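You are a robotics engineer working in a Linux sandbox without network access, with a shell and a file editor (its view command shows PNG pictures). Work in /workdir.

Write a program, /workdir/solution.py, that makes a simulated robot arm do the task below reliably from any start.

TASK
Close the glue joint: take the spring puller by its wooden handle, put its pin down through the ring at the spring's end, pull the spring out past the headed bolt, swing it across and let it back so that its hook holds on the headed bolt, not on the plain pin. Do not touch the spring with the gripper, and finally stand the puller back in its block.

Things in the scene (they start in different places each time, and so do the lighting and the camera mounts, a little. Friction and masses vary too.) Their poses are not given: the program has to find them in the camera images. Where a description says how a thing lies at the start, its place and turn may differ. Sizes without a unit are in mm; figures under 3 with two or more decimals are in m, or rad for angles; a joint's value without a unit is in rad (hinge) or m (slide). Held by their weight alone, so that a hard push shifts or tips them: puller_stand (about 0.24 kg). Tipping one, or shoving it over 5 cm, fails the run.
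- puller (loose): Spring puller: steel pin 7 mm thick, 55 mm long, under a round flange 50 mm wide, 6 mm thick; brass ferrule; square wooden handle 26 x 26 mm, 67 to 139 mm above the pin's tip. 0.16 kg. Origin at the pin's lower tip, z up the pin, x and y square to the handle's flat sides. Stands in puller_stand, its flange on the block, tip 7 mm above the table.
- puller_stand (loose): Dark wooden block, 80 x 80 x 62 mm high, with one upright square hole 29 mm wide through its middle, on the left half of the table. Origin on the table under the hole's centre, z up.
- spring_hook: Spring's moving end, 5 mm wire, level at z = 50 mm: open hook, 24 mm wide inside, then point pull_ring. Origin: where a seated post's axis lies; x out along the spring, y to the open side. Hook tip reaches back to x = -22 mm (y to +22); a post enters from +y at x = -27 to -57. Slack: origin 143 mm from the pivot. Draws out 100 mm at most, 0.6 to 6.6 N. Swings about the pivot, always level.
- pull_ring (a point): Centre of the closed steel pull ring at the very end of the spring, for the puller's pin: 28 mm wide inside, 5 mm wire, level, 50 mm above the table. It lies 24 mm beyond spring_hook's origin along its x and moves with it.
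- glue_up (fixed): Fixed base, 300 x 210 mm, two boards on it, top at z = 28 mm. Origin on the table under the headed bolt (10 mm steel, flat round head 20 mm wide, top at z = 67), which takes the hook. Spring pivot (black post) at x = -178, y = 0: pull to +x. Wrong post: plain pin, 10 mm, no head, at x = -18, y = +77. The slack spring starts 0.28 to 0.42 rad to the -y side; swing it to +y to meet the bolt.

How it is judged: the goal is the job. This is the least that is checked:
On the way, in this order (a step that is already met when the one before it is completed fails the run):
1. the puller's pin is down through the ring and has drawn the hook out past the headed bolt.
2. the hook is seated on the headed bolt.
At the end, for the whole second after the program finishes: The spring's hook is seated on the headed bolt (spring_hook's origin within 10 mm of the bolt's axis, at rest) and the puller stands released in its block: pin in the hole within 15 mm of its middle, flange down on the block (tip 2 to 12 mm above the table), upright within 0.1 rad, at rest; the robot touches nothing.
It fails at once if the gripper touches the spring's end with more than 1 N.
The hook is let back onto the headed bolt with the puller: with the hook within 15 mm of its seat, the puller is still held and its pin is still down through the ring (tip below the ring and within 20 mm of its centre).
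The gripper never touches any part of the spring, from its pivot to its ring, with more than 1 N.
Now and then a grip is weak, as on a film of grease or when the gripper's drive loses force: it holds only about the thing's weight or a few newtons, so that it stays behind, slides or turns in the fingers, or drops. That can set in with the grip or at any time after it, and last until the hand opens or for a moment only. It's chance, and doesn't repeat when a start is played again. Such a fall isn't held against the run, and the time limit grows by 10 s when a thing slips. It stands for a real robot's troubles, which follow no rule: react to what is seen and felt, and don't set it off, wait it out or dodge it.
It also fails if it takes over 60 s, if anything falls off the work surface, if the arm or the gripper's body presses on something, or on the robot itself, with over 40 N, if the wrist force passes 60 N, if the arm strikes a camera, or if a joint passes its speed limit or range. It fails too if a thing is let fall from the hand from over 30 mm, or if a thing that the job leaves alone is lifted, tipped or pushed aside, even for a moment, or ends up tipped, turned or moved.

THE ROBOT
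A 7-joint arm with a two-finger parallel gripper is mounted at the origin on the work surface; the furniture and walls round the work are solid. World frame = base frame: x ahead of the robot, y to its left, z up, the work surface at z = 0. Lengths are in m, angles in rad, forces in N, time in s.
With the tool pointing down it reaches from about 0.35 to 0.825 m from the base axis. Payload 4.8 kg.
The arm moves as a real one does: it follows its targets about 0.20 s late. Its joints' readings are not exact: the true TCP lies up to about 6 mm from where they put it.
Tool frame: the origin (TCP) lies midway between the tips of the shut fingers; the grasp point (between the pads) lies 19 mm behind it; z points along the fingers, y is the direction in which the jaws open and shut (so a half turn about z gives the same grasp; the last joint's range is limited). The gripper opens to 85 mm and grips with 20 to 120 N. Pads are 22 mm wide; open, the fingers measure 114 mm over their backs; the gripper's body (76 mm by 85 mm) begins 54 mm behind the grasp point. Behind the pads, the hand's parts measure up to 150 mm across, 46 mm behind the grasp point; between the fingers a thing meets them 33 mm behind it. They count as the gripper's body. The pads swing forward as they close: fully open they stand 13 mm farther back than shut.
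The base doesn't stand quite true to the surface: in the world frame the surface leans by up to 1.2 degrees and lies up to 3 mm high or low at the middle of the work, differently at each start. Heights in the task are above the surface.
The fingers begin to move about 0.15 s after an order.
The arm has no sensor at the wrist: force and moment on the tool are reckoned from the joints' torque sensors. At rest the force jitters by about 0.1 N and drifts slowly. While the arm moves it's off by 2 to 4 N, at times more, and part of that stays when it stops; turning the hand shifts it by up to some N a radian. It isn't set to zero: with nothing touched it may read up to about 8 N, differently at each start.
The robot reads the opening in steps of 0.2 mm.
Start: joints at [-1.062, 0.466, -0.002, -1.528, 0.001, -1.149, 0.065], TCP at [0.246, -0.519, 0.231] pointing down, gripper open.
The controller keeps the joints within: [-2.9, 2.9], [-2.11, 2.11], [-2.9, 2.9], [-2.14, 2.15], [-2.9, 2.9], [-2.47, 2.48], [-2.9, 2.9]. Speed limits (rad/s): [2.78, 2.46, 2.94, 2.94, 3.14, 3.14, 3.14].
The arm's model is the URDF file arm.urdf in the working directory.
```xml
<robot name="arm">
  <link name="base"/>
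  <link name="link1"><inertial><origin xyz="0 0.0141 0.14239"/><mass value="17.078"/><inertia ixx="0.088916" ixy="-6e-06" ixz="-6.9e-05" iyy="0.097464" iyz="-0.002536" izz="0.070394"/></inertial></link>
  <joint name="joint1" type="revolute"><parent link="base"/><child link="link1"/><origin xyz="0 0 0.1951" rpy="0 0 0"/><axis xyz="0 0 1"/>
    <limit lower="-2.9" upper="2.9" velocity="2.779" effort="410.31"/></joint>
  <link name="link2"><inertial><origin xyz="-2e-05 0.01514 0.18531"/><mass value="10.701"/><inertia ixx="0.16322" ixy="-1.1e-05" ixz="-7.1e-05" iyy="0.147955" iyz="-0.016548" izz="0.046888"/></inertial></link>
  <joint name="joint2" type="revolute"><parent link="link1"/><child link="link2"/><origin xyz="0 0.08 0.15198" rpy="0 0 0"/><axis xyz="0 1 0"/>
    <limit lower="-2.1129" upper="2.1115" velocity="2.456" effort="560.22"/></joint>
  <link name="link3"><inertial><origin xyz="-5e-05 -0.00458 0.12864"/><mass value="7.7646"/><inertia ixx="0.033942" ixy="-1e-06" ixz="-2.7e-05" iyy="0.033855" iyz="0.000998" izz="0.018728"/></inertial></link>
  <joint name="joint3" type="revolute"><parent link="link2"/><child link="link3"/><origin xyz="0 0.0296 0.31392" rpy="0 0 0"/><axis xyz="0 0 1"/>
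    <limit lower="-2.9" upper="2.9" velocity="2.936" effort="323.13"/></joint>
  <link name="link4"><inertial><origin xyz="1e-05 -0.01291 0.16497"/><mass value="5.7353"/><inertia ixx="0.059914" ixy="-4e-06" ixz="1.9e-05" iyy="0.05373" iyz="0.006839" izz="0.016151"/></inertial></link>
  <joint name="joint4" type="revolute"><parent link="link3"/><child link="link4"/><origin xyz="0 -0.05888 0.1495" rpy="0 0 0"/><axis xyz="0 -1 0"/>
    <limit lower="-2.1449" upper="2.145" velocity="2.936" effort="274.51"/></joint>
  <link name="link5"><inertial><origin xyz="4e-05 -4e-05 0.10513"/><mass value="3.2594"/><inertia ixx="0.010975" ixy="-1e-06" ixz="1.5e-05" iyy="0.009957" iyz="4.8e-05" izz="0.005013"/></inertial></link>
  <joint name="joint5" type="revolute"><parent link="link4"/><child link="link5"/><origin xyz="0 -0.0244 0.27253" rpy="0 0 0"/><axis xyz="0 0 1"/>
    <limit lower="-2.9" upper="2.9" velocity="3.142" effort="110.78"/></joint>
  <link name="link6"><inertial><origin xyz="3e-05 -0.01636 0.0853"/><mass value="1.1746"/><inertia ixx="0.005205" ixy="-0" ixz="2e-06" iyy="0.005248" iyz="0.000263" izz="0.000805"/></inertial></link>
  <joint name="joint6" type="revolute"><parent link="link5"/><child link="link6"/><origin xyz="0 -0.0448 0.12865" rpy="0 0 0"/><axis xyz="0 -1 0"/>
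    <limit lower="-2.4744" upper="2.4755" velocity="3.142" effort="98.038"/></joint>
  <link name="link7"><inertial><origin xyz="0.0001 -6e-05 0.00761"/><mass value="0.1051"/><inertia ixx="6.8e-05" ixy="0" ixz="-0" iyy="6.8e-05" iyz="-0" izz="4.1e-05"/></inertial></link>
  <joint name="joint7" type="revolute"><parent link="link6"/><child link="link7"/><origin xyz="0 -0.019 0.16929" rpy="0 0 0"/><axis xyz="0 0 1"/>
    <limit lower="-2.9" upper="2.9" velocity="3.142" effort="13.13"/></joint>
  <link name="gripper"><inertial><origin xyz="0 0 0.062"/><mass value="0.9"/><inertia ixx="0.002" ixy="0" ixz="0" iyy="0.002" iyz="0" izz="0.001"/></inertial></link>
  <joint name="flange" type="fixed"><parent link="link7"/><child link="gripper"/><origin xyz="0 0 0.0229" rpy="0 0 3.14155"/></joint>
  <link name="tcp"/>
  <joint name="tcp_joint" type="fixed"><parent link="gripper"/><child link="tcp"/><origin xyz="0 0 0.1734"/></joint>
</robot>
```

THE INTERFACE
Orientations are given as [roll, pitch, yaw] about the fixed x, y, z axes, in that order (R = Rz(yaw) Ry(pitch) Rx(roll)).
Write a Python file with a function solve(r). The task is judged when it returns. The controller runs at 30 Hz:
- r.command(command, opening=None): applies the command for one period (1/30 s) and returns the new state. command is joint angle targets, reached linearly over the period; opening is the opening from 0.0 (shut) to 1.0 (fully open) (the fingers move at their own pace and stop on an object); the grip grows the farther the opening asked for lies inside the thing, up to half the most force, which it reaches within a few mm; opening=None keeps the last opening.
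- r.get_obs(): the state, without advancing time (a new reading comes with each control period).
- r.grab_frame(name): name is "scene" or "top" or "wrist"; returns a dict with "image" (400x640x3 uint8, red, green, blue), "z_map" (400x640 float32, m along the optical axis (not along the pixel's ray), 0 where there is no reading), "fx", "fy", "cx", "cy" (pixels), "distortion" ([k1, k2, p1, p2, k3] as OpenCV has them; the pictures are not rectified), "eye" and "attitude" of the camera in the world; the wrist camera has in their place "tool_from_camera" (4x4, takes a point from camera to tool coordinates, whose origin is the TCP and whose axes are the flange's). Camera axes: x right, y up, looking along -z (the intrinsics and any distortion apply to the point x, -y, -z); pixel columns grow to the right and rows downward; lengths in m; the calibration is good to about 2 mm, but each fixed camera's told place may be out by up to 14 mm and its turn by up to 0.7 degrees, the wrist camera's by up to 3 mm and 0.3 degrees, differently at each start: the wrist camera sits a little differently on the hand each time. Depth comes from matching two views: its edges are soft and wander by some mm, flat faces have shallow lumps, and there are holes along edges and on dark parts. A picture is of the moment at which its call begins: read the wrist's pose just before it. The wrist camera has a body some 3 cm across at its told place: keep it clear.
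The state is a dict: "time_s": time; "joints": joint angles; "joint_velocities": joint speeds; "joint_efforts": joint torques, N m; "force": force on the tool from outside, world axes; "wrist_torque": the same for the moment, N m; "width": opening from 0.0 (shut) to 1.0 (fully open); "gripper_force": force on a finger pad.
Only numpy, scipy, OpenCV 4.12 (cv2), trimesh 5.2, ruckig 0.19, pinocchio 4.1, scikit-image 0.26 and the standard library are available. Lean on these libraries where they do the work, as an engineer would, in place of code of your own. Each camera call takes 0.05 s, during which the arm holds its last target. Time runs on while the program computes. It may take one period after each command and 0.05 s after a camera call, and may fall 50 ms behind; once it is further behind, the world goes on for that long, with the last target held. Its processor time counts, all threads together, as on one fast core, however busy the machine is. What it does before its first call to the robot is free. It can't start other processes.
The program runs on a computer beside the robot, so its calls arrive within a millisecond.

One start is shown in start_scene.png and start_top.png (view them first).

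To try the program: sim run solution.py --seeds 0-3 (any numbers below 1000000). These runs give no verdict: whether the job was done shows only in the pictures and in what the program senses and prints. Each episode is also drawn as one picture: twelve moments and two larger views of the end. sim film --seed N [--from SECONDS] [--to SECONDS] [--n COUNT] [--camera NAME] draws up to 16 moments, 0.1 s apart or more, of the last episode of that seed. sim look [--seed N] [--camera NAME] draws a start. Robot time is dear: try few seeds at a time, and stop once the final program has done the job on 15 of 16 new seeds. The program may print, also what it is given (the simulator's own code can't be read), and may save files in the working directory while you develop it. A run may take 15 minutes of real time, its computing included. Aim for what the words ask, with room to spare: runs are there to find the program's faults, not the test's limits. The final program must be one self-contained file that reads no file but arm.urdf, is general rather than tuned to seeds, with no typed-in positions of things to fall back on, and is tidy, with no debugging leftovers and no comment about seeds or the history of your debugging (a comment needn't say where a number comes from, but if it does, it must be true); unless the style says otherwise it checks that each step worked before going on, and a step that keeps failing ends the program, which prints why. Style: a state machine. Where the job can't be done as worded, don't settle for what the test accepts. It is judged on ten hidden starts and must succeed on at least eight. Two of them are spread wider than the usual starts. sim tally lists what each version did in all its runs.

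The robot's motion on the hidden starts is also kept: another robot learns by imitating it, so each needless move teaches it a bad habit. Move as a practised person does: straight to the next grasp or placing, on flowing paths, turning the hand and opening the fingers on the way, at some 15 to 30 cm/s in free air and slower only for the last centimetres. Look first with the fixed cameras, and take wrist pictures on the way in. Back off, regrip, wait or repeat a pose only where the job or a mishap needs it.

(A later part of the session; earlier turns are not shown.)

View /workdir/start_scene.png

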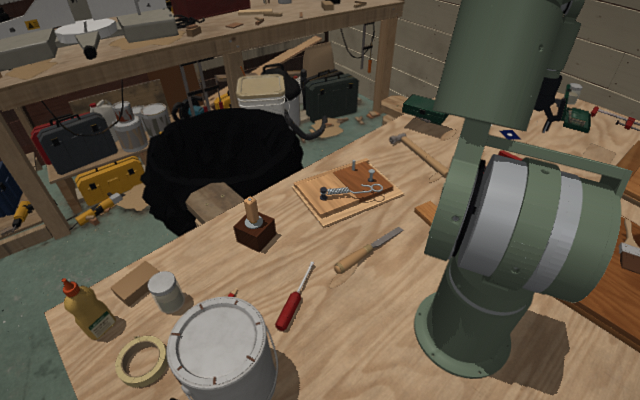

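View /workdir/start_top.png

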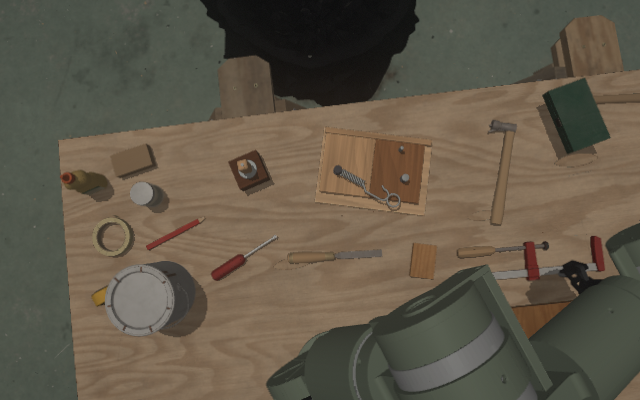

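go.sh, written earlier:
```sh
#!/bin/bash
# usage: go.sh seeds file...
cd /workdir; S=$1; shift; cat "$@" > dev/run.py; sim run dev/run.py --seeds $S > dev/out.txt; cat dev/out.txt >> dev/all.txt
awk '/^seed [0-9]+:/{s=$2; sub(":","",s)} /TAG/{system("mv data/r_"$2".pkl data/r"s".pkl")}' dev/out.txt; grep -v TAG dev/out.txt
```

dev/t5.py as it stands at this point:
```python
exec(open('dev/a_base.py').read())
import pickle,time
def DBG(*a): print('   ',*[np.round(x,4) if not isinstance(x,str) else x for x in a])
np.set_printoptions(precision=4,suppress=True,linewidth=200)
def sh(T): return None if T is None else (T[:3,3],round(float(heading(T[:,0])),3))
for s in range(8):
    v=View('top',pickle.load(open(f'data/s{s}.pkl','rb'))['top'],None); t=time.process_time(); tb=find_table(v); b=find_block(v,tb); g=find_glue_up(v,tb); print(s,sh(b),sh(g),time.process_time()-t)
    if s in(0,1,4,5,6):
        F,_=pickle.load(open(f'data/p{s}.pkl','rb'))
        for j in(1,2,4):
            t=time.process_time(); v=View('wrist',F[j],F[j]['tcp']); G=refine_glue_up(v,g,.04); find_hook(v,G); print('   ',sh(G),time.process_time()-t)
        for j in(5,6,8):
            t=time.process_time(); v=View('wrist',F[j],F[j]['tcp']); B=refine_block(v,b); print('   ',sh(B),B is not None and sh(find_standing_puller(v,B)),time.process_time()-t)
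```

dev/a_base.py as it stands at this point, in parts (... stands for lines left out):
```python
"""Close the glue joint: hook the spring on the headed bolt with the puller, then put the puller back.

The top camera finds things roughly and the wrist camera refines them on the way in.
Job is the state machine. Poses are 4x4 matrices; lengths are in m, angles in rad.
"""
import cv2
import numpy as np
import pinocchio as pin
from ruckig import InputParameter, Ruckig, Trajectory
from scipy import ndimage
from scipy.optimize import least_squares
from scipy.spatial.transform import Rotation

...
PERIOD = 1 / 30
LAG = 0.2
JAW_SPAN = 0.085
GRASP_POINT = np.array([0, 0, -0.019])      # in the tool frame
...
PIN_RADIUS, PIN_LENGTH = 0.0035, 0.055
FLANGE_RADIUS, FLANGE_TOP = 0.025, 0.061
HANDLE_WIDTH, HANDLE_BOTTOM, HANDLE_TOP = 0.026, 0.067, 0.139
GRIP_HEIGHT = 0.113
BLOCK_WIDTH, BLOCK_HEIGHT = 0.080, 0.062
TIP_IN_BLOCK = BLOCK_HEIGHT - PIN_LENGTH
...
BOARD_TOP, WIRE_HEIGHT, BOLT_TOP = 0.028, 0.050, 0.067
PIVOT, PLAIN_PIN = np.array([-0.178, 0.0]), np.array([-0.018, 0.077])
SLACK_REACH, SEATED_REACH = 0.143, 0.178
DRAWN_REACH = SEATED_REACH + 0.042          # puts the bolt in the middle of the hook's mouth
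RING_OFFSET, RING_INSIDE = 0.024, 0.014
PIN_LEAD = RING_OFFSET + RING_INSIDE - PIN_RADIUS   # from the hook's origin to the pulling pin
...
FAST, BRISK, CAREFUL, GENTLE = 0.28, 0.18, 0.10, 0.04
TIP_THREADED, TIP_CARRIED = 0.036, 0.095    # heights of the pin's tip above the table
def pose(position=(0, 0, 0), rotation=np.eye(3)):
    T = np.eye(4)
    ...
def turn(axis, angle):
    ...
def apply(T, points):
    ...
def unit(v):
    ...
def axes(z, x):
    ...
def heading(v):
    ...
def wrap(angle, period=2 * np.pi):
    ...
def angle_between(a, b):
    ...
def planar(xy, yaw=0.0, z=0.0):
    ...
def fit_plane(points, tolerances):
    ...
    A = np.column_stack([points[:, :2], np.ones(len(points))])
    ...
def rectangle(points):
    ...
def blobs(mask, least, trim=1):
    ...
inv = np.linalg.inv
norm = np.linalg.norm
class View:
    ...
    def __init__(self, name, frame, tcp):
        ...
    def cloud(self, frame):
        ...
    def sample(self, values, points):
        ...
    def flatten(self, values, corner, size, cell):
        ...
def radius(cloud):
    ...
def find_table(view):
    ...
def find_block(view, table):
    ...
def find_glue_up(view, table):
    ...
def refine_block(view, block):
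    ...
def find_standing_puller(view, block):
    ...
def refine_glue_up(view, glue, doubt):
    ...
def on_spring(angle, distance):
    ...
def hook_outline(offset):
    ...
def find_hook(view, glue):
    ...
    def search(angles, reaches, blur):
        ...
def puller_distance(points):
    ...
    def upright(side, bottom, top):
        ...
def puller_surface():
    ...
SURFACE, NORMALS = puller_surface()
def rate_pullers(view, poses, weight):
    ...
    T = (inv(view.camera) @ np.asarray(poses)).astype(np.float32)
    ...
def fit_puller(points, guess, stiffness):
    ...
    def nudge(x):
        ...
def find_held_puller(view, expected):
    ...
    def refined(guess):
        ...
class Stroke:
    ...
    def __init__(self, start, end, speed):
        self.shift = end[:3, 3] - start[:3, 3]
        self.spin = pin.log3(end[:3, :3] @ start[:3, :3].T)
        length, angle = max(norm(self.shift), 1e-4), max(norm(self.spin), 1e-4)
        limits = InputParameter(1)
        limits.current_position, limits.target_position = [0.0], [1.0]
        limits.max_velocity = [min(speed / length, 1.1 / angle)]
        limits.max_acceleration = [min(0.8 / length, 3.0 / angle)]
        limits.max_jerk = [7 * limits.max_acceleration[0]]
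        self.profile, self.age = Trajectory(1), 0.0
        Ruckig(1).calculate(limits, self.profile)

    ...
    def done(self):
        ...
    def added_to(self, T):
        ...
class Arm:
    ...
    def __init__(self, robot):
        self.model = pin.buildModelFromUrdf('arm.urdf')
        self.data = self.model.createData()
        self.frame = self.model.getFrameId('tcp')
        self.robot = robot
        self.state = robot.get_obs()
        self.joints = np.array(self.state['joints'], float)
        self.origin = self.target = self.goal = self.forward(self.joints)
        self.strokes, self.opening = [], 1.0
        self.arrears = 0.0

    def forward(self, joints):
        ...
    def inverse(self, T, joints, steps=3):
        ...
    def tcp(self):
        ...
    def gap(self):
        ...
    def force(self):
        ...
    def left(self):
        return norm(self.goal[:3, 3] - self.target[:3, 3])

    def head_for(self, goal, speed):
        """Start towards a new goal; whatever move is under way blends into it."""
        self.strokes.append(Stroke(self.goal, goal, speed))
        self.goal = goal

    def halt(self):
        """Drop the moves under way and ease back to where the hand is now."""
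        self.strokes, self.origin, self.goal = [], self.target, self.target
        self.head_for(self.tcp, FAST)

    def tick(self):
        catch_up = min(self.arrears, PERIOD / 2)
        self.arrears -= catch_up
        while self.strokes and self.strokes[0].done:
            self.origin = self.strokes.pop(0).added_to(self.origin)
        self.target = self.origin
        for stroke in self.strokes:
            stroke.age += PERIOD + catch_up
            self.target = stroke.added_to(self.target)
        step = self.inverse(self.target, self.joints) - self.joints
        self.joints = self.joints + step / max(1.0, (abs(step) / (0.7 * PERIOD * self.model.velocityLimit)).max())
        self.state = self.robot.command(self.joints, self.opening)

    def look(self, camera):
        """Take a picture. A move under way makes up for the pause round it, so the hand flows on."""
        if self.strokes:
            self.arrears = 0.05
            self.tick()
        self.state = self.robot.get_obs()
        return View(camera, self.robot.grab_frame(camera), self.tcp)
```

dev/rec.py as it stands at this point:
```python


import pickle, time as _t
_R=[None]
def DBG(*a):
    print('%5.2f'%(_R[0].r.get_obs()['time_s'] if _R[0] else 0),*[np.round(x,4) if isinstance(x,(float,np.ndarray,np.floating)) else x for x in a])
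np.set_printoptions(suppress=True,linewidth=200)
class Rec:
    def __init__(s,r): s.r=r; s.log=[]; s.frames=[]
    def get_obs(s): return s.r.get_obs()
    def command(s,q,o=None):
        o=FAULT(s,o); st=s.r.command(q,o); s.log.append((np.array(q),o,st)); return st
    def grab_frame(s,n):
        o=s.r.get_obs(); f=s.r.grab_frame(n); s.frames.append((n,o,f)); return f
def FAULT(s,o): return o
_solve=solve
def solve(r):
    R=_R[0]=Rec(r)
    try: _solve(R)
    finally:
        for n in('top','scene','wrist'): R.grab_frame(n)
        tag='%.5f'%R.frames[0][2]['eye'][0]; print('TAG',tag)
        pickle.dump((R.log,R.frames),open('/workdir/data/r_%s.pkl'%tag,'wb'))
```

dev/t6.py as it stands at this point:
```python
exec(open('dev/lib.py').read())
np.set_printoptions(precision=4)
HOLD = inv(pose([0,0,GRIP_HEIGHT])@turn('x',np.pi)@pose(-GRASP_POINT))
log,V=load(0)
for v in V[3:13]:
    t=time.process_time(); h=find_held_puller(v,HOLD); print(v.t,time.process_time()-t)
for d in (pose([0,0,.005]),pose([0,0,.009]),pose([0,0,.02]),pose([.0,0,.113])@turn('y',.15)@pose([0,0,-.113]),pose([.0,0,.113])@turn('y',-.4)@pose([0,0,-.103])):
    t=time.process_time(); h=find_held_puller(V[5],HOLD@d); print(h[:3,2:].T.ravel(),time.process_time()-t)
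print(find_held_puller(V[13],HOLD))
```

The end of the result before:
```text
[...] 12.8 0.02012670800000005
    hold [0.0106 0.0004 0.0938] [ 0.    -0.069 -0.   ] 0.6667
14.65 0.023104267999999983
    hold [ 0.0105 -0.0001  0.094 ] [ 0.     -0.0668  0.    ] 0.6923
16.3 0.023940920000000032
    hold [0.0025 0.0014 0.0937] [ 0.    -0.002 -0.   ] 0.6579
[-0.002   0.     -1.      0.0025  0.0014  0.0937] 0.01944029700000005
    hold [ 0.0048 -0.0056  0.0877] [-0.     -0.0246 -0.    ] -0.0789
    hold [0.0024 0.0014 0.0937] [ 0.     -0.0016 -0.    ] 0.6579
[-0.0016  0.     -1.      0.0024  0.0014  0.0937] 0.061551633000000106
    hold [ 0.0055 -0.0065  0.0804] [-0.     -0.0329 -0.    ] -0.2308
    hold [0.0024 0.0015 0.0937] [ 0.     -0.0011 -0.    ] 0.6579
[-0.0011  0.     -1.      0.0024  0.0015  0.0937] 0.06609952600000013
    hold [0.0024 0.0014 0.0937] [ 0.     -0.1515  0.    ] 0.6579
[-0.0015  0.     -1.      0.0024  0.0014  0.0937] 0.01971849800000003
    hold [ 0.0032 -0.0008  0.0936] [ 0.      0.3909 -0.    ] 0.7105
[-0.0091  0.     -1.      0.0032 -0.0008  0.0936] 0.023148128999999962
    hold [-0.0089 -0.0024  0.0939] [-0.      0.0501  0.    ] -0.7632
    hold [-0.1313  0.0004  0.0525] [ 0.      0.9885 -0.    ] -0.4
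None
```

```bash
cd /workdir; cat > dev/b_job.py <<'E'

# ---------------------------------------------------------------- the job

# The puller's pose in the tool frame when it is gripped from straight above.
UPRIGHT_HOLD = inv(pose([0, 0, GRIP_HEIGHT]) @ turn('x', np.pi) @ pose(-GRASP_POINT))
AJAR = 0.65
MOST_TRIES = 4


class Mishap(Exception):
    """A step did not work. Carries the state that puts it right."""

    def __init__(self, why, remedy):
        super().__init__(why)
        self.remedy = remedy


def facing(T, yaw, step=None):
    """T turned about its z axis towards this world yaw, in whole steps if a step is given."""
    angle = wrap(yaw - heading(T[:, 0]))
    return T @ turn('z', step * np.round(angle / step) if step else angle)


class Job:
    """Each state is a method that does one step, checks it and returns the next state."""

    def __init__(self, robot):
        self.arm = Arm(robot)
        self.block = self.glue = self.puller = None     # world poses
        self.hold = None                                # the puller in the tool frame, while held
        self.hook = (-0.35, SLACK_REACH)                # the spring's angle and reach
        self.glue_doubt = 0.045
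        self.rest_force = self.arm.force

    def run(self):
        state, failures = self.survey, Counter()
        while state:
            try:
                DBG('>', state.__name__)
                state = state()
            except Mishap as mishap:
                print(f'{state.__name__}: {mishap}')
                failures[state] += 1
                if failures[state] >= MOST_TRIES:
                    print(f'Giving up: {state.__name__} keeps failing.')
                    return
                state = mishap.remedy
        print('Done: the hook is on the headed bolt and the puller stands in its block.')

    # ---- moving under watch

    def tick(self):
        arm = self.arm
        arm.tick()
        if self.hold is not None and arm.gap < HANDLE_WIDTH - 0.006:
            self.lost('the fingers have shut on nothing')
        if norm(arm.force - self.rest_force) > 18:
            arm.recoil()
            self.rest_force = arm.force
            raise Mishap('the hand met something', self.back_off)
        self.rest_force = self.rest_force + 0.02 * (arm.force - self.rest_force)

    def move(self, left=0.0):
        """Go on until the hand's target is this near to its goal."""
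        while self.arm.strokes and self.arm.left >= left:
            self.tick()

    def wait(self, seconds, until=lambda: False):
        for _ in range(round(seconds / PERIOD)):
            self.tick()
            if until():
                return True
        return False

    def steer(self, puller, speed):
        """Head for the hand pose that holds, or would grip, the puller at this pose."""
        self.arm.head_for(puller @ inv(UPRIGHT_HOLD if self.hold is None else self.hold), speed)

    def steer_pin(self, angle, distance, height, speed):
        """Steer the pin along the spring, with the jaws in line so that its pull cannot twist the grip."""
        puller = self.glue @ planar(on_spring(angle, distance), angle + np.pi / 2, height)
        if abs(wrap(heading(self.glue[:, 1]) - heading(self.glue[:, 3]))) > 2.0:
            puller = puller @ turn('z', np.pi)
        self.steer(puller, speed)

    def rise(self, height, speed):
        self.arm.head_for(pose(height * self.block[:3, 2]) @ self.arm.goal, speed)

    def tip_in(self, frame, tcp):
        return (inv(frame) @ tcp @ self.hold)[:3, 3]

    # ---- looking

    def lost(self, why):
        self.hold = None
        self.arm.halt()
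        raise Mishap(f'lost the puller: {why}', self.search)

    def check_hold(self):
        """Take a wrist picture and see how the puller sits in the fingers."""
        view = self.arm.look('wrist')
        self.hold = find_held_puller(view, self.hold)
        if self.hold is None:
            self.lost('it is not to be seen in the fingers')
        return view

    def see_block(self, view):
        block = refine_block(view, self.block)
        if block is not None:
            self.block = block

    def see_spring(self, view):
        glue = refine_glue_up(view, self.glue, self.glue_doubt)
        if glue is not None:
            self.glue, self.glue_doubt = glue, 0.010
        hook = find_hook(view, self.glue) if self.glue_doubt <= 0.010 else None
        self.hook = hook or self.hook
        return hook is not None

    @property
    def hooked(self):
        return norm(on_spring(*self.hook)) < 0.008

    # ---- states

    def survey(self):
        view = self.arm.look('top')
        table = find_table(view)
        self.block, self.glue = find_block(view, table), find_glue_up(view, table)
        if self.block is None or self.glue is None:
            raise Mishap("the top camera shows no glue-up or no puller's block", self.survey)
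        return self.reach

    def reach(self):
        """Bring the open hand down round the handle, looking at it on the way in."""
        self.arm.opening = AJAR
        yaw = heading(self.block[:, 3]) - 0.6       # the camera leads the way from the start
        self.puller, seen = facing(self.block, yaw) @ pose([0, 0, TIP_IN_BLOCK]), False
        self.steer(self.puller @ pose([0, 0, 0.085]), FAST)
        for left, above in ((0.14, 0.075), (0.03, 0.06)):
            self.move(left)
            view = self.arm.look('wrist')
            self.see_block(view)
            puller = find_standing_puller(view, self.block)
            if puller is not None:
                self.puller, seen = facing(puller, heading(self.puller[:, 0]), np.pi / 2), True
                self.steer(self.puller @ pose([0, 0, above]), BRISK)
        if not seen:
            raise Mishap('the puller is not to be seen in its block', self.search)
        self.steer(self.puller, 0.14)
        self.move(0.004)
        return self.grip

    def grip(self):
        arm = self.arm
        arm.opening = 0.0
        self.wait(1.0, lambda: arm.state['gripper_force'] > 25)
        if abs(arm.gap - HANDLE_WIDTH) > 0.004 or arm.state['gripper_force'] < 15:
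            raise Mishap('no firm grip on the flats of the handle', self.release)
        self.hold = UPRIGHT_HOLD
        return self.lift

    def lift(self):
        self.rise(TIP_CARRIED - TIP_IN_BLOCK, BRISK)
        self.move(0.025)
        self.check_hold()
        if self.hold[2, 3] - UPRIGHT_HOLD[2, 3] > 0.004:
            self.arm.halt()
            raise Mishap('the puller slides in the fingers', self.set_down)
        return self.carry

    def carry(self):
        """Bring the pin over the ring, looking at the spring on the way in."""
        self.steer_pin(self.hook[0], self.hook[1] + RING_OFFSET, TIP_CARRIED, FAST)
        for left in (0.09, 0.04):
            self.move(left)
            if self.see_spring(self.check_hold()):
                return self.bring_back if self.hooked else self.thread
        self.rise(0.06, BRISK)
        self.move()
        if self.see_spring(self.check_hold()):
            return self.bring_back if self.hooked else self.thread
        raise Mishap('the ring is not to be seen', self.carry)

    def thread(self):
        angle, reach = self.hook
        self.steer_pin(angle, reach + RING_OFFSET, 0.078, CAREFUL)
        self.move(0.012)
        self.steer_pin(angle, reach + RING_OFFSET, TIP_THREADED, CAREFUL)
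        self.move(0.003)
        view = self.check_hold()
        self.see_spring(view)
        tip = self.tip_in(self.glue, self.arm.goal)
        DBG('thread', tip[:2] - on_spring(self.hook[0], self.hook[1] + RING_OFFSET), tip[2])
        if norm(tip[:2] - on_spring(self.hook[0], self.hook[1] + RING_OFFSET)) > RING_INSIDE:
            raise Mishap('the pin has missed the ring', self.back_off)
        return self.draw

    def draw(self):
        """Pull the hook out past the bolt, keeping its tip well to the side of it."""
        angle = min(self.hook[0] + 0.05, -0.25)
        self.steer_pin(angle, DRAWN_REACH + PIN_LEAD, TIP_THREADED, CAREFUL)
        self.move(0.006)
        view = self.check_hold()
        if not self.see_spring(view) or norm(self.trail(view)) > 0.010:
            raise Mishap('the hook has not come out with the pin', self.back_off)
        return self.swing

    def trail(self, view):
        """How far the hook is from where the pulling pin should have it, along and across the spring."""
        pin_at = self.tip_in(self.glue, view.tcp)[:2] - PIVOT
        angle, reach = self.hook
        DBG('trail', np.array([norm(pin_at) - PIN_LEAD - reach, (heading(pin_at) - angle) * reach]))
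        return np.array([norm(pin_at) - PIN_LEAD - reach, (heading(pin_at) - angle) * reach])

    def swing(self):
        self.steer_pin(0.0, DRAWN_REACH + PIN_LEAD, TIP_THREADED, CAREFUL)
        self.move(0.003)
        view = self.check_hold()
        if not self.see_spring(view) or norm(self.trail(view)) > 0.010:
            raise Mishap('the hook has not swung across with the pin', self.back_off)
        return self.let_back

    def let_back(self):
        """Ease the hook onto the bolt, until the pin stands free in the middle of the ring."""
        self.steer_pin(0.0, SEATED_REACH + RING_OFFSET + 0.001, TIP_THREADED, 0.07)
        self.move()
        self.see_spring(self.check_hold())
        if not self.hooked:
            raise Mishap('the hook is not seated on the bolt', self.back_off)
        return self.withdraw

    def withdraw(self):
        self.rise(TIP_CARRIED - self.tip_in(self.glue, self.arm.goal)[2], BRISK)
        self.move(0.012)
        self.see_spring(self.check_hold())
        if not self.hooked:
            raise Mishap('the hook has not stayed on the bolt', self.back_off)
        return self.bring_back

    def over_block(self, height):
        return facing(self.block, heading((self.arm.goal @ self.hold)[:, 0])) @ pose([0, 0, height])

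    def bring_back(self):
        self.steer(self.over_block(TIP_CARRIED), FAST)
        self.move(0.08)
        self.see_block(self.check_hold())
        self.steer(self.over_block(TIP_CARRIED - 0.008), CAREFUL)
        self.move(0.008)
        return self.set_down

    def set_down(self):
        """Lower the flange to just over the block: the stiff arm must not press it down."""
        self.steer(self.over_block(TIP_IN_BLOCK + 0.012), 0.14)
        self.move(0.003)
        self.see_block(self.check_hold())
        self.steer(self.over_block(TIP_IN_BLOCK + 0.003), GENTLE)
        self.move()
        DBG('set', self.tip_in(self.block, self.arm.tcp))
        return self.release

    def release(self):
        arm = self.arm
        self.hold, arm.opening = None, AJAR
        self.wait(1.0, lambda: arm.gap > HANDLE_WIDTH + 0.008)
        arm.head_for(arm.goal @ pose([0, 0, -0.075]), BRISK)
        self.move()
        self.wait(LAG / 2)
        return self.verify

    def verify(self):
        view = self.arm.look('wrist')
        self.see_block(view)
        self.puller = find_standing_puller(view, self.block)
        if self.puller is None:
            raise Mishap('the puller does not stand in its block', self.search)
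        DBG('final', (inv(self.block) @ self.puller)[:3, 3])
        return None if self.hooked else self.reach

    def back_off(self):
        return self.search()

    def search(self):
        for _ in range(4):
            self.arm.look('wrist')
            for _ in range(8): self.arm.tick()
        raise SystemExit


def solve(r):
    Job(r).run()
E
python - <<'E'
s=open('dev/a_base.py').read()
s=s.replace("import cv2\n","from collections import Counter, deque\n\nimport cv2\n",1)
s=s.replace("1.1 / angle","1.4 / angle").replace("3.0 / angle","4.5 / angle")
a=s.index("    def halt(self)"); b=s.index("    def tick(self)")
s=s[:a]+'''    def halt(self):
        """Drop the moves under way."""
        self.strokes, self.origin, self.goal = [], self.target, self.target

    def recoil(self):
        """Go at once to where the hand was a moment ago."""
        self.target = self.forward(self.trail[0])
        self.halt()
        for _ in range(round(2 * LAG / PERIOD)):
            self.tick()

'''+s[b:]
s=s.replace("        self.arrears = 0.0\n","        self.arrears, self.trail = 0.0, deque(maxlen=6)\n")
s=s.replace("self.state = self.robot.command(self.joints, self.opening)\n","self.state = self.robot.command(self.joints, self.opening)\n        self.trail.append(self.state['joints'])\n")
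open('dev/a_base.py','w').write(s)
s=open('dev/rec.py').read()
s=s.replace("""    finally:
        for n in('top','scene','wrist'): R.grab_frame(n)
""","""    except SystemExit: pass
    finally:
        try:
            for n in('top','scene','wrist'): R.grab_frame(n)
        except BaseException: pass
""")
open('dev/rec.py','w').write(s)
E
dev/go.sh 1-8 dev/a_base.py dev/b_job.py dev/rec.py | grep -v '> \|drawn'
```

```text
seed 1: ran (7.43 s)
  peaks (forces smoothed over 0.04 s; joint_speed as a share of its limit): {'wrist_N': 17.11, 'joint_speed': 0.24}
  printed:
    grip: the hand met something
seed 2: ran (7.53 s)
  peaks (forces smoothed over 0.04 s; joint_speed as a share of its limit): {'wrist_N': 15.21, 'joint_speed': 0.31}
  printed:
    grip: the hand met something
seed 3: ran (7.6 s)
  peaks (forces smoothed over 0.04 s; joint_speed as a share of its limit): {'wrist_N': 23.61, 'joint_speed': 0.25}
  printed:
    grip: the hand met something
seed 4: ran (7.73 s)
  peaks (forces smoothed over 0.04 s; joint_speed as a share of its limit): {'wrist_N': 43.56, 'joint_speed': 0.23}
  printed:
    grip: the hand met something
seed 5: ran (7.33 s)
  peaks (forces smoothed over 0.04 s; joint_speed as a share of its limit): {'wrist_N': 17.58, 'joint_speed': 0.4}
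  printed:
    grip: the hand met something
seed 6: ran (7.2 s)
  peaks (forces smoothed over 0.04 s; joint_speed as a share of its limit): {'wrist_N': 29.38, 'joint_speed': 0.17}
  printed:
    grip: the hand met something
seed 7: ran (7.67 s)
  peaks (forces smoothed over 0.04 s; joint_speed as a share of its limit): {'wrist_N': 42.8, 'joint_speed': 0.33}
  printed:
    grip: the hand met something
seed 8: ran (7.3 s)
  peaks (forces smoothed over 0.04 s; joint_speed as a share of its limit): {'wrist_N': 21.99, 'joint_speed': 0.31}
  printed:
    grip: the hand met something
8 run
```

```bash
cd /workdir; python -c "
exec(open('dev/lib.py').read()); trace(4,4.3,5.3,1); trace(7,4.5,5.2,1);trace(2,4.5,5.1,1)"
```

```text
4.32 [611.  367.  122.7] [  0.2  -3.1 -24.8] F [ 1.7 -1.6  0.7] M [-2.9 -2.1  1.3] w 55.2 g 0.0 o 0.00
4.35 [610.9 366.7 117.4] [  0.3  -2.8 -19.9] F [ 0.6 -2.  -0. ] M [-3.3 -1.   1.1] w 55.2 g 0.0 o 0.00
4.38 [610.7 366.1 112.6] [  0.5  -2.2 -15.1] F [ 0.2 -1.2 -1. ] M [-1.7 -0.7  0.7] w 55.2 g 0.0 o 0.00
4.42 [610.5 365.4 108.4] [  0.7  -1.4 -10.9] F [ 0.7  0.3 -0.2] M [ 0.3 -0.9  0.1] w 53.8 g 0.0 o 0.00
4.45 [610.4 364.6 104.9] [ 0.8 -0.7 -7.4] F [ 0.2 -0.3 -1.2] M [-0.2 -0.6  0.2] w 49.3 g 0.0 o 0.00
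4.48 [610.5 364.  102.3] [ 0.7 -0.1 -4.8] F [ 0.3 -1.8 -1.8] M [-2.  -1.1  1. ] w 44.5 g 0.0 o 0.00
4.52 [610.7 363.5 100.4] [ 0.5  0.4 -2.9] F [ 0.6 -1.5 -1.2] M [-1.8 -1.1  0.8] w 39.6 g 0.0 o 0.00
4.55 [610.8 363.   99. ] [ 0.4  0.9 -1.6] F [ 0.9 -0.7 -1.3] M [-0.6 -1.6  0.7] w 34.6 g 0.0 o 0.00
4.58 [611.  362.6  98.3] [ 0.3  1.3 -0.8] F [ 0.4 -0.1 -0.7] M [ 0.  -0.9  0.2] w 29.6 g 0.0 o 0.00
4.62 [611.3 362.3  98.1] [-0.1  1.6 -0.6] F [-5.   1.1 29.4] M [ 3.9 12.5 -0. ] w 25.6 g 57.3 o 0.00
4.65 [611.4 362.2  98.1] [-1.   2.4  6.8] F [-0.5  2.5 37.5] M [ 8.   5.  -0.6] w 25.4 g 61.1 o 0.00
4.68 [611.3 362.3  98. ] [-0.9  2.4  6.9] F [ 4.7  1.  46.8] M [ 5.2 -4.4 -1.1] w 25.4 g 62.5 o 0.00
4.72 [611.2 362.2  98.1] [-0.8  2.4  6.9] F [ 9.2  3.2 45.9] M [  9.6 -13.2  -1.2] w 25.4 g 62.8 o 0.00
4.75 [611.  362.2  98.2] [-0.6  2.4  6.8] F [ 6.  -0.8 24.6] M [ 0.8 -9.2  0.4] w 25.4 g 59.1 o 0.00
4.78 [610.5 362.5  98.3] [-0.1  2.2  6.7] F [ 2.8 -2.3  4.9] M [-3.  -4.3  1.1] w 25.4 g 57.9 o 0.00
4.82 [609.7 362.8  98.3] [0.7 1.9 6.7] F [ 2.1 -2.   1.4] M [-2.7 -3.3  1.2] w 25.4 g 58.2 o 0.00
4.85 [609.1 363.   98.3] [1.3 1.6 6.7] F [ 1.5 -1.6  1.1] M [-2.6 -3.1  1. ] w 25.4 g 58.2 o 0.00
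4.88 [608.7 363.1  98.3] [1.7 1.5 6.6] F [ 1.7 -0.8 -2.3] M [-1.1 -2.8  1.1] w 25.4 g 58.4 o 0.00
4.92 [608.2 363.   98.5] [2.3 1.6 6.4] F [ 2.2 -0.5 -2.5] M [-0.6 -3.7  1. ] w 25.4 g 58.4 o 0.00
4.95 [607.8 363.   98.9] [2.6 1.6 6. ] F [ 0.8 -0.8 -2.6] M [-0.9 -1.8  0.8] w 25.4 g 58.4 o 0.00
4.98 [607.9 363.2  99.5] [2.6 1.4 5.4] F [ 0.9 -1.  -2.8] M [-1.  -2.   0.9] w 25.4 g 58.4 o 0.00
5.02 [608.2 363.5 100.2] [2.2 1.1 4.7] F [ 1.5 -0.  -3.6] M [ 0.7 -3.1  0.7] w 25.4 g 58.4 o 0.00
5.10 [609.4 364.1 102. ] [1.  0.6 2.9] F [ 0.8  0.4 -3.5] M [ 1.2 -2.1  0.2] w 25.4 g 58.4 o 0.00
5.13 [609.8 364.2 102.6] [0.6 0.4 2.3] F [ 0.1  0.2 -4.2] M [ 1.2 -1.3 -0.1] w 25.4 g 58.4 o 0.00
5.17 [610.1 364.3 103.2] [0.3 0.4 1.8] F [ 0.8  0.3 -4.5] M [ 1.7 -2.4  0.1] w 25.4 g 58.4 o 0.00
5.20 [610.2 364.3 103.6] [0.2 0.3 1.4] F [ 1.  -0.1 -3.5] M [ 0.6 -2.3  0.5] w 25.4 g 58.4 o 0.00
5.23 [610.3 364.4 103.9] [0.1 0.2 1. ] F [ 1.  -0.6 -3.7] M [ 0.  -2.3  0.6] w 25.4 g 58.4 o 0.00
5.27 [610.3 364.5 104.1] [0.1 0.1 0.8] F [ 0.9 -0.7 -2.8] M [-0.7 -1.8  0.7] w 25.4 g 58.4 o 0.00
5.30 [610.3 364.6 104.3] [0.2 0.1 0.6] F [ 1.  -0.6 -2.8] M [-0.5 -2.   0.7] w 25.4 g 58.4 o 0.00
4.52 [548.2 354.2 106.8] [1.2 1.5 1. ] F [-0.5 -0.1  0.7] M [0.5 0.4 0.3] w 29.6 g 0.0 o 0.00
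4.55 [548.6 353.8 106.8] [0.9 1.9 1. ] F [-9.1  2.4 37.9] M [11.  16.8  0.2] w 25.4 g 57.9 o 0.00
4.58 [548.8 353.7 106.8] [-1.   1.8  4.6] F [-5.1  5.1 39.7] M [15.3 12.2  0.9] w 25.2 g 62.1 o 0.00
4.62 [548.7 353.7 106.7] [-0.9  1.8  4.7] F [ 0.1  3.3 52.7] M [12.1  1.7 -0. ] w 25.2 g 63.6 o 0.00
4.65 [548.6 353.7 106.8] [-0.9  1.8  4.6] F [ 4.3  4.5 40.5] M [13.  -6.5 -0.8] w 25.2 g 62.6 o 0.00
4.68 [548.4 353.7 106.9] [-0.7  1.8  4.5] F [ 3.5  1.5 19.1] M [ 4.6 -6.1  0.7] w 25.2 g 59.7 o 0.00
4.72 [548.  353.7 106.9] [-0.3  1.8  4.5] F [ 1.5  0.4 11. ] M [ 2.  -3.4  0.5] w 25.2 g 58.6 o 0.00
4.75 [547.6 353.7 106.8] [0.2 1.8 4.5] F [ 1.5  0.  13. ] M [ 2.  -3.6  0.7] w 25.2 g 58.8 o 0.00
4.78 [547.2 353.7 106.8] [0.5 1.8 4.6] F [ 1.  -0.4 11.9] M [ 1.9 -3.5  0.7] w 25.2 g 58.7 o 0.00
4.82 [547.  353.7 106.9] [0.8 1.8 4.5] F [ 0.1 -0.1  7.2] M [ 2.2 -2.1  0.6] w 25.2 g 58.4 o 0.00
4.85 [546.8 353.7 106.9] [1.  1.8 4.5] F [-0.5  0.3  2.5] M [ 1.9 -0.7  0.6] w 25.2 g 58.7 o 0.00
4.88 [546.5 353.7 106.9] [1.2 1.7 4.5] F [-0.7  0.3  0.9] M [1.6 0.3 0.6] w 25.2 g 58.8 o 0.00
4.92 [546.1 353.7 107.1] [1.7 1.8 4.3] F [-0.7 -0.6  0.1] M [0.5 0.4 0.2] w 25.2 g 58.8 o 0.00
4.95 [545.7 353.6 107.4] [2.  1.8 4. ] F [-1.1 -0.8  0.1] M [-0.   0.7  0.3] w 25.2 g 58.8 o 0.00
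5.03 [546.3 354.2 108.6] [1.5 1.2 2.8] F [-1.1 -1.2  0.4] M [-0.4  0.8  0.3] w 25.2 g 58.8 o 0.00
5.07 [546.8 354.5 109.2] [1.  1.  2.2] F [-1.7 -1.4  0.6] M [-0.3  1.3  0.6] w 25.2 g 58.8 o 0.00
5.10 [547.2 354.8 109.6] [0.6 0.7 1.8] F [-1.5 -0.6  0.7] M [0.4 1.2 0.8] w 25.2 g 58.8 o 0.00
5.13 [547.5 355.  110. ] [0.3 0.5 1.4] F [-1.8 -0.6  1.1] M [0.8 1.5 1.1] w 25.2 g 58.8 o 0.00
5.17 [547.6 355.2 110.3] [0.2 0.3 1.1] F [-2.  -0.5  0.5] M [0.5 1.8 1.2] w 25.2 g 58.8 o 0.00
5.20 [547.6 355.3 110.6] [0.1 0.2 0.8] F [-2.4 -0.5  0.4] M [0.2 2.3 1.3] w 25.2 g 58.8 o 0.00
4.52 [533.8 319.5 103.3] [-0.7  2.   5.9] F [ 3.3  5.3 13.3] M [10.3 -0.7  0.7] w 25.2 g 59.4 o 0.00
4.55 [533.7 319.4 103.3] [-0.6  2.2  5.9] F [ 4.7  4.5 14.4] M [ 8.8 -3.2  0.5] w 25.2 g 59.5 o 0.00
4.58 [533.4 319.3 103.3] [-0.2  2.3  5.9] F [ 5.8  2.3 15.2] M [ 2.6 -5.3  0.3] w 25.2 g 59.6 o 0.00
4.62 [533.  319.3 103.3] [0.2 2.3 5.9] F [5.  1.7 8. ] M [ 1.2 -3.3  0.7] w 25.2 g 58.8 o 0.00
4.65 [532.5 319.3 103.4] [0.6 2.3 5.8] F [3.3 0.9 0.3] M [ 0.1 -0.2  1.1] w 25.2 g 58.6 o 0.00
4.68 [532.  319.3 103.5] [1.1 2.3 5.8] F [ 2.9  1.  -1.6] M [0.3 0.6 1.3] w 25.2 g 58.7 o 0.00
4.72 [531.3 319.  103.5] [1.9 2.6 5.7] F [ 3.1  0.8 -2.3] M [-0.2  1.3  1.7] w 25.2 g 58.7 o 0.00
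4.75 [530.6 318.8 103.7] [2.5 2.8 5.5] F [ 2.6  1.1 -3.1] M [0.  1.  1.3] w 25.2 g 58.7 o 0.00
4.78 [530.4 318.9 104.1] [2.8 2.7 5.1] F [ 3.   0.7 -3.7] M [0.6 1.1 1.8] w 25.2 g 58.7 o 0.00
4.82 [530.6 319.2 104.7] [2.5 2.4 4.5] F [ 3.3  1.  -3.4] M [0.4 1.  1.7] w 25.2 g 58.7 o 0.00
4.90 [531.9 320.2 106.4] [1.2 1.4 2.8] F [ 2.7 -0.  -3.6] M [1.3 0.1 1.7] w 25.2 g 58.7 o 0.00
4.93 [532.4 320.6 107. ] [0.7 1.  2.2] F [ 1.7  0.2 -3.6] M [ 1.4 -0.2  0.9] w 25.2 g 58.7 o 0.00
4.97 [532.7 320.8 107.5] [0.4 0.7 1.7] F [ 1.8 -0.2 -3.6] M [ 1.5 -0.3  1.1] w 25.2 g 58.7 o 0.00
5.00 [533.  321.  107.9] [0.2 0.5 1.3] F [ 1.8  0.6 -4.2] M [ 1.6 -0.6  0.8] w 25.2 g 58.7 o 0.00
5.03 [533.  321.2 108.2] [0.1 0.4 1. ] F [ 1.7  0.8 -4.7] M [ 1.5 -0.7  0.8] w 25.2 g 58.7 o 0.00
5.07 [533.  321.3 108.4] [0.1 0.3 0.8] F [ 1.5  0.4 -4.3] M [ 1.5 -0.6  0.7] w 25.2 g 58.7 o 0.00
5.10 [533.  321.4 108.6] [0.1 0.2 0.6] F [ 1.8  0.3 -4.6] M [ 1.7 -0.6  1. ] w 25.2 g 58.7 o 0.00
```

```bash
cd /workdir; python - <<'E'
s=open('dev/b_job.py').read()
s=s.replace("""        arm.opening = 0.0
        self.wait(1.0, lambda: arm.state['gripper_force'] > 25)
        if abs(arm.gap - HANDLE_WIDTH) > 0.004 or arm.state['gripper_force'] < 15:""","""        arm.opening = (HANDLE_WIDTH - 0.0012) / JAW_SPAN
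        if not self.wait(1.0, lambda: arm.state['gripper_force'] > 3 and arm.gap < HANDLE_WIDTH + 0.003):""")
s=s.replace("""        self.move(0.025)
        self.check_hold()""","""        self.wait(LAG)
        self.arm.opening = 0.0
        self.move(0.025)
        self.check_hold()""")
open('dev/b_job.py','w').write(s)
E
dev/go.sh 4,7 dev/a_base.py dev/b_job.py dev/rec.py | grep -v 'drawn';python -c "
exec(open('dev/lib.py').read()); trace(4,4.5,5.3,1); trace(7,4.5,5.2,1)"
```

```text
seed 4: ran (7.73 s)
  peaks (forces smoothed over 0.04 s; joint_speed as a share of its limit): {'wrist_N': 39.8, 'joint_speed': 0.23}
  printed:
     0.00 > survey
     0.05 > reach
     4.25 > grip
    grip: the hand met something
     5.02 > back_off
seed 7: ran (7.67 s)
  peaks (forces smoothed over 0.04 s; joint_speed as a share of its limit): {'wrist_N': 38.53, 'joint_speed': 0.33}
  printed:
     0.00 > survey
     0.05 > reach
     4.18 > grip
    grip: the hand met something
     4.95 > back_off
2 run
4.52 [610.7 363.5 100.4] [ 0.5  0.4 -2.9] F [ 0.6 -1.5 -1.2] M [-1.8 -1.1  0.8] w 39.6 g 0.0 o 0.29
4.55 [610.8 363.   99. ] [ 0.4  0.9 -1.6] F [ 0.9 -0.7 -1.3] M [-0.6 -1.6  0.7] w 34.6 g 0.0 o 0.29
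4.58 [611.  362.6  98.3] [ 0.3  1.3 -0.8] F [ 0.4 -0.1 -0.7] M [ 0.  -0.9  0.2] w 29.6 g 0.0 o 0.29
4.62 [611.2 362.3  98. ] [-0.   1.6 -0.5] F [-3.4  1.5 23.5] M [ 4.5  8.3 -0.4] w 25.9 g 31.6 o 0.29
4.65 [611.3 362.2  98. ] [-0.9  2.4  6.9] F [-0.   2.4 31.6] M [ 7.2  3.9 -0.7] w 25.8 g 42.7 o 0.29
4.68 [611.2 362.3  98. ] [-0.8  2.4  6.9] F [ 5.   0.7 41.1] M [ 4.3 -5.2 -1. ] w 25.8 g 44.2 o 0.29
4.72 [611.1 362.2  98. ] [-0.7  2.4  6.9] F [ 9.5  3.7 43.7] M [ 10.2 -13.7  -1.2] w 25.8 g 44.8 o 0.29
4.75 [610.9 362.2  98.1] [-0.5  2.4  6.8] F [ 6.7 -0.5 25.8] M [  1.2 -10.    0.4] w 25.8 g 41.5 o 0.29
4.78 [610.4 362.4  98.2] [-0.   2.2  6.7] F [ 3.  -2.3  5.4] M [-3.  -4.5  1.1] w 25.8 g 41.0 o 0.29
4.82 [609.7 362.7  98.2] [0.7 1.9 6.7] F [ 1.9 -1.7  0. ] M [-2.5 -2.8  1.2] w 25.8 g 41.2 o 0.29
4.85 [609.1 363.   98.2] [1.4 1.6 6.7] F [ 1.2 -1.5  0.1] M [-2.3 -2.4  1. ] w 25.8 g 41.2 o 0.29
4.88 [608.6 363.2  98.3] [1.8 1.5 6.6] F [ 1.6 -0.8 -2.4] M [-1.1 -2.6  1.1] w 25.6 g 41.2 o 0.29
4.92 [608.  363.1  98.5] [2.4 1.6 6.4] F [ 2.2 -0.5 -2.6] M [-0.5 -3.7  1. ] w 25.6 g 41.2 o 0.29
4.95 [607.8 363.1  99. ] [2.7 1.6 5.9] F [ 0.9 -0.7 -2.6] M [-0.8 -1.9  0.8] w 25.6 g 41.2 o 0.29
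4.98 [607.9 363.3  99.6] [2.5 1.4 5.3] F [ 0.9 -0.9 -2.8] M [-0.9 -2.1  0.8] w 25.6 g 41.2 o 0.29
5.02 [608.3 363.5 100.4] [2.1 1.1 4.6] F [ 1.5  0.  -3.6] M [ 0.8 -3.2  0.7] w 25.6 g 41.2 o 0.29
5.10 [609.5 364.1 102.2] [0.9 0.5 2.7] F [ 0.9  0.5 -3.6] M [ 1.3 -2.1  0.2] w 25.6 g 41.2 o 0.29
5.13 [609.9 364.2 102.8] [0.5 0.4 2.1] F [ 0.1  0.2 -4.2] M [ 1.3 -1.4 -0.1] w 25.6 g 41.2 o 0.29
5.17 [610.1 364.3 103.3] [0.3 0.3 1.6] F [ 0.8  0.4 -4.5] M [ 1.8 -2.4  0.1] w 25.6 g 41.2 o 0.29
5.20 [610.3 364.4 103.7] [0.1 0.3 1.3] F [ 0.9 -0.1 -3.6] M [ 0.7 -2.3  0.5] w 25.6 g 41.2 o 0.29
5.23 [610.3 364.4 104. ] [0.1 0.2 1. ] F [ 1.  -0.5 -3.7] M [ 0.1 -2.3  0.5] w 25.6 g 41.2 o 0.29
5.27 [610.3 364.5 104.2] [0.1 0.1 0.7] F [ 0.9 -0.7 -2.8] M [-0.6 -1.8  0.6] w 25.6 g 41.2 o 0.29
5.30 [610.3 364.6 104.3] [0.2 0.1 0.6] F [ 1.  -0.5 -3. ] M [-0.4 -2.   0.7] w 25.6 g 41.2 o 0.29
4.52 [548.2 354.2 106.8] [1.2 1.5 1. ] F [-0.5 -0.1  0.7] M [0.5 0.4 0.3] w 29.6 g 0.0 o 0.29
4.55 [548.5 353.7 106.7] [0.9 2.  1. ] F [-4.1  0.4 24.9] M [8.4 7.8 0.3] w 25.8 g 19.3 o 0.29
4.58 [548.7 353.6 106.7] [-0.9  1.9  4.7] F [-3.7  4.8 32.4] M [13.6  9.   0.8] w 25.6 g 35.9 o 0.29
4.62 [548.6 353.6 106.7] [-0.8  1.8  4.7] F [ 1.2  2.9 48.2] M [10.9 -0.7  0.1] w 25.6 g 37.9 o 0.29
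4.65 [548.5 353.6 106.7] [-0.8  1.9  4.7] F [ 4.7  4.9 39.5] M [13.8 -7.4 -0.6] w 25.6 g 37.1 o 0.29
4.68 [548.4 353.6 106.8] [-0.6  1.9  4.6] F [ 3.8  1.4 18.5] M [ 4.5 -6.4  0.7] w 25.6 g 34.6 o 0.29
4.72 [548.  353.7 106.8] [-0.2  1.8  4.6] F [1.3 0.4 9.4] M [ 1.8 -2.9  0.5] w 25.6 g 34.4 o 0.29
4.75 [547.4 353.7 106.7] [0.4 1.8 4.7] F [-0.3  0.1  4. ] M [ 1.3 -0.3  0.7] w 25.6 g 34.4 o 0.29
4.78 [546.8 353.7 106.6] [0.9 1.8 4.8] F [-0.5 -0.7  4.8] M [ 0.8 -0.5  0.7] w 25.6 g 34.4 o 0.29
4.82 [546.5 353.7 106.6] [1.3 1.8 4.8] F [-0.9 -0.1  2. ] M [1.7 0.3 0.6] w 25.6 g 23.9 o 0.29
4.85 [546.2 353.8 106.7] [1.5 1.7 4.7] F [-0.6  0.4  1.3] M [1.7 0.1 0.6] w 25.8 g 9.6 o 0.29
4.88 [545.9 353.7 106.9] [1.9 1.8 4.5] F [-0.9 -0.1  1.8] M [1.3 0.3 0.5] w 25.8 g 6.9 o 0.29
4.92 [545.8 353.8 107.4] [2.  1.7 4. ] F [-1.  -1.1  1. ] M [-0.1  0.6  0.2] w 25.8 g 6.3 o 0.29
4.95 [546.  354.  107.9] [1.7 1.5 3.5] F [-1.2 -1.2  1.1] M [-0.4  1.   0.4] w 25.8 g 6.1 o 0.29
5.03 [547.  354.7 109.3] [0.7 0.7 2.1] F [-1.5 -1.5  1.4] M [-0.9  1.1  0.4] w 25.8 g 6.1 o 0.29
5.07 [547.4 354.9 109.7] [0.4 0.6 1.7] F [-1.9 -1.7  1.6] M [-0.9  1.6  0.6] w 25.8 g 6.1 o 0.29
5.10 [547.6 355.1 110. ] [0.2 0.4 1.4] F [-1.8 -1.   1.7] M [-0.4  1.4  0.8] w 25.8 g 6.1 o 0.29
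5.13 [547.7 355.2 110.3] [0.1 0.3 1.1] F [-1.9 -1.1  1.9] M [-0.   1.4  0.9] w 25.8 g 6.1 o 0.29
5.17 [547.7 355.3 110.5] [0.1 0.2 0.9] F [-2.  -1.   1.6] M [-0.3  1.6  1. ] w 25.8 g 6.1 o 0.29
5.20 [547.6 355.4 110.6] [0.1 0.1 0.8] F [-2.2 -1.   1.5] M [-0.5  1.8  1.1] w 25.8 g 6.1 o 0.29
```

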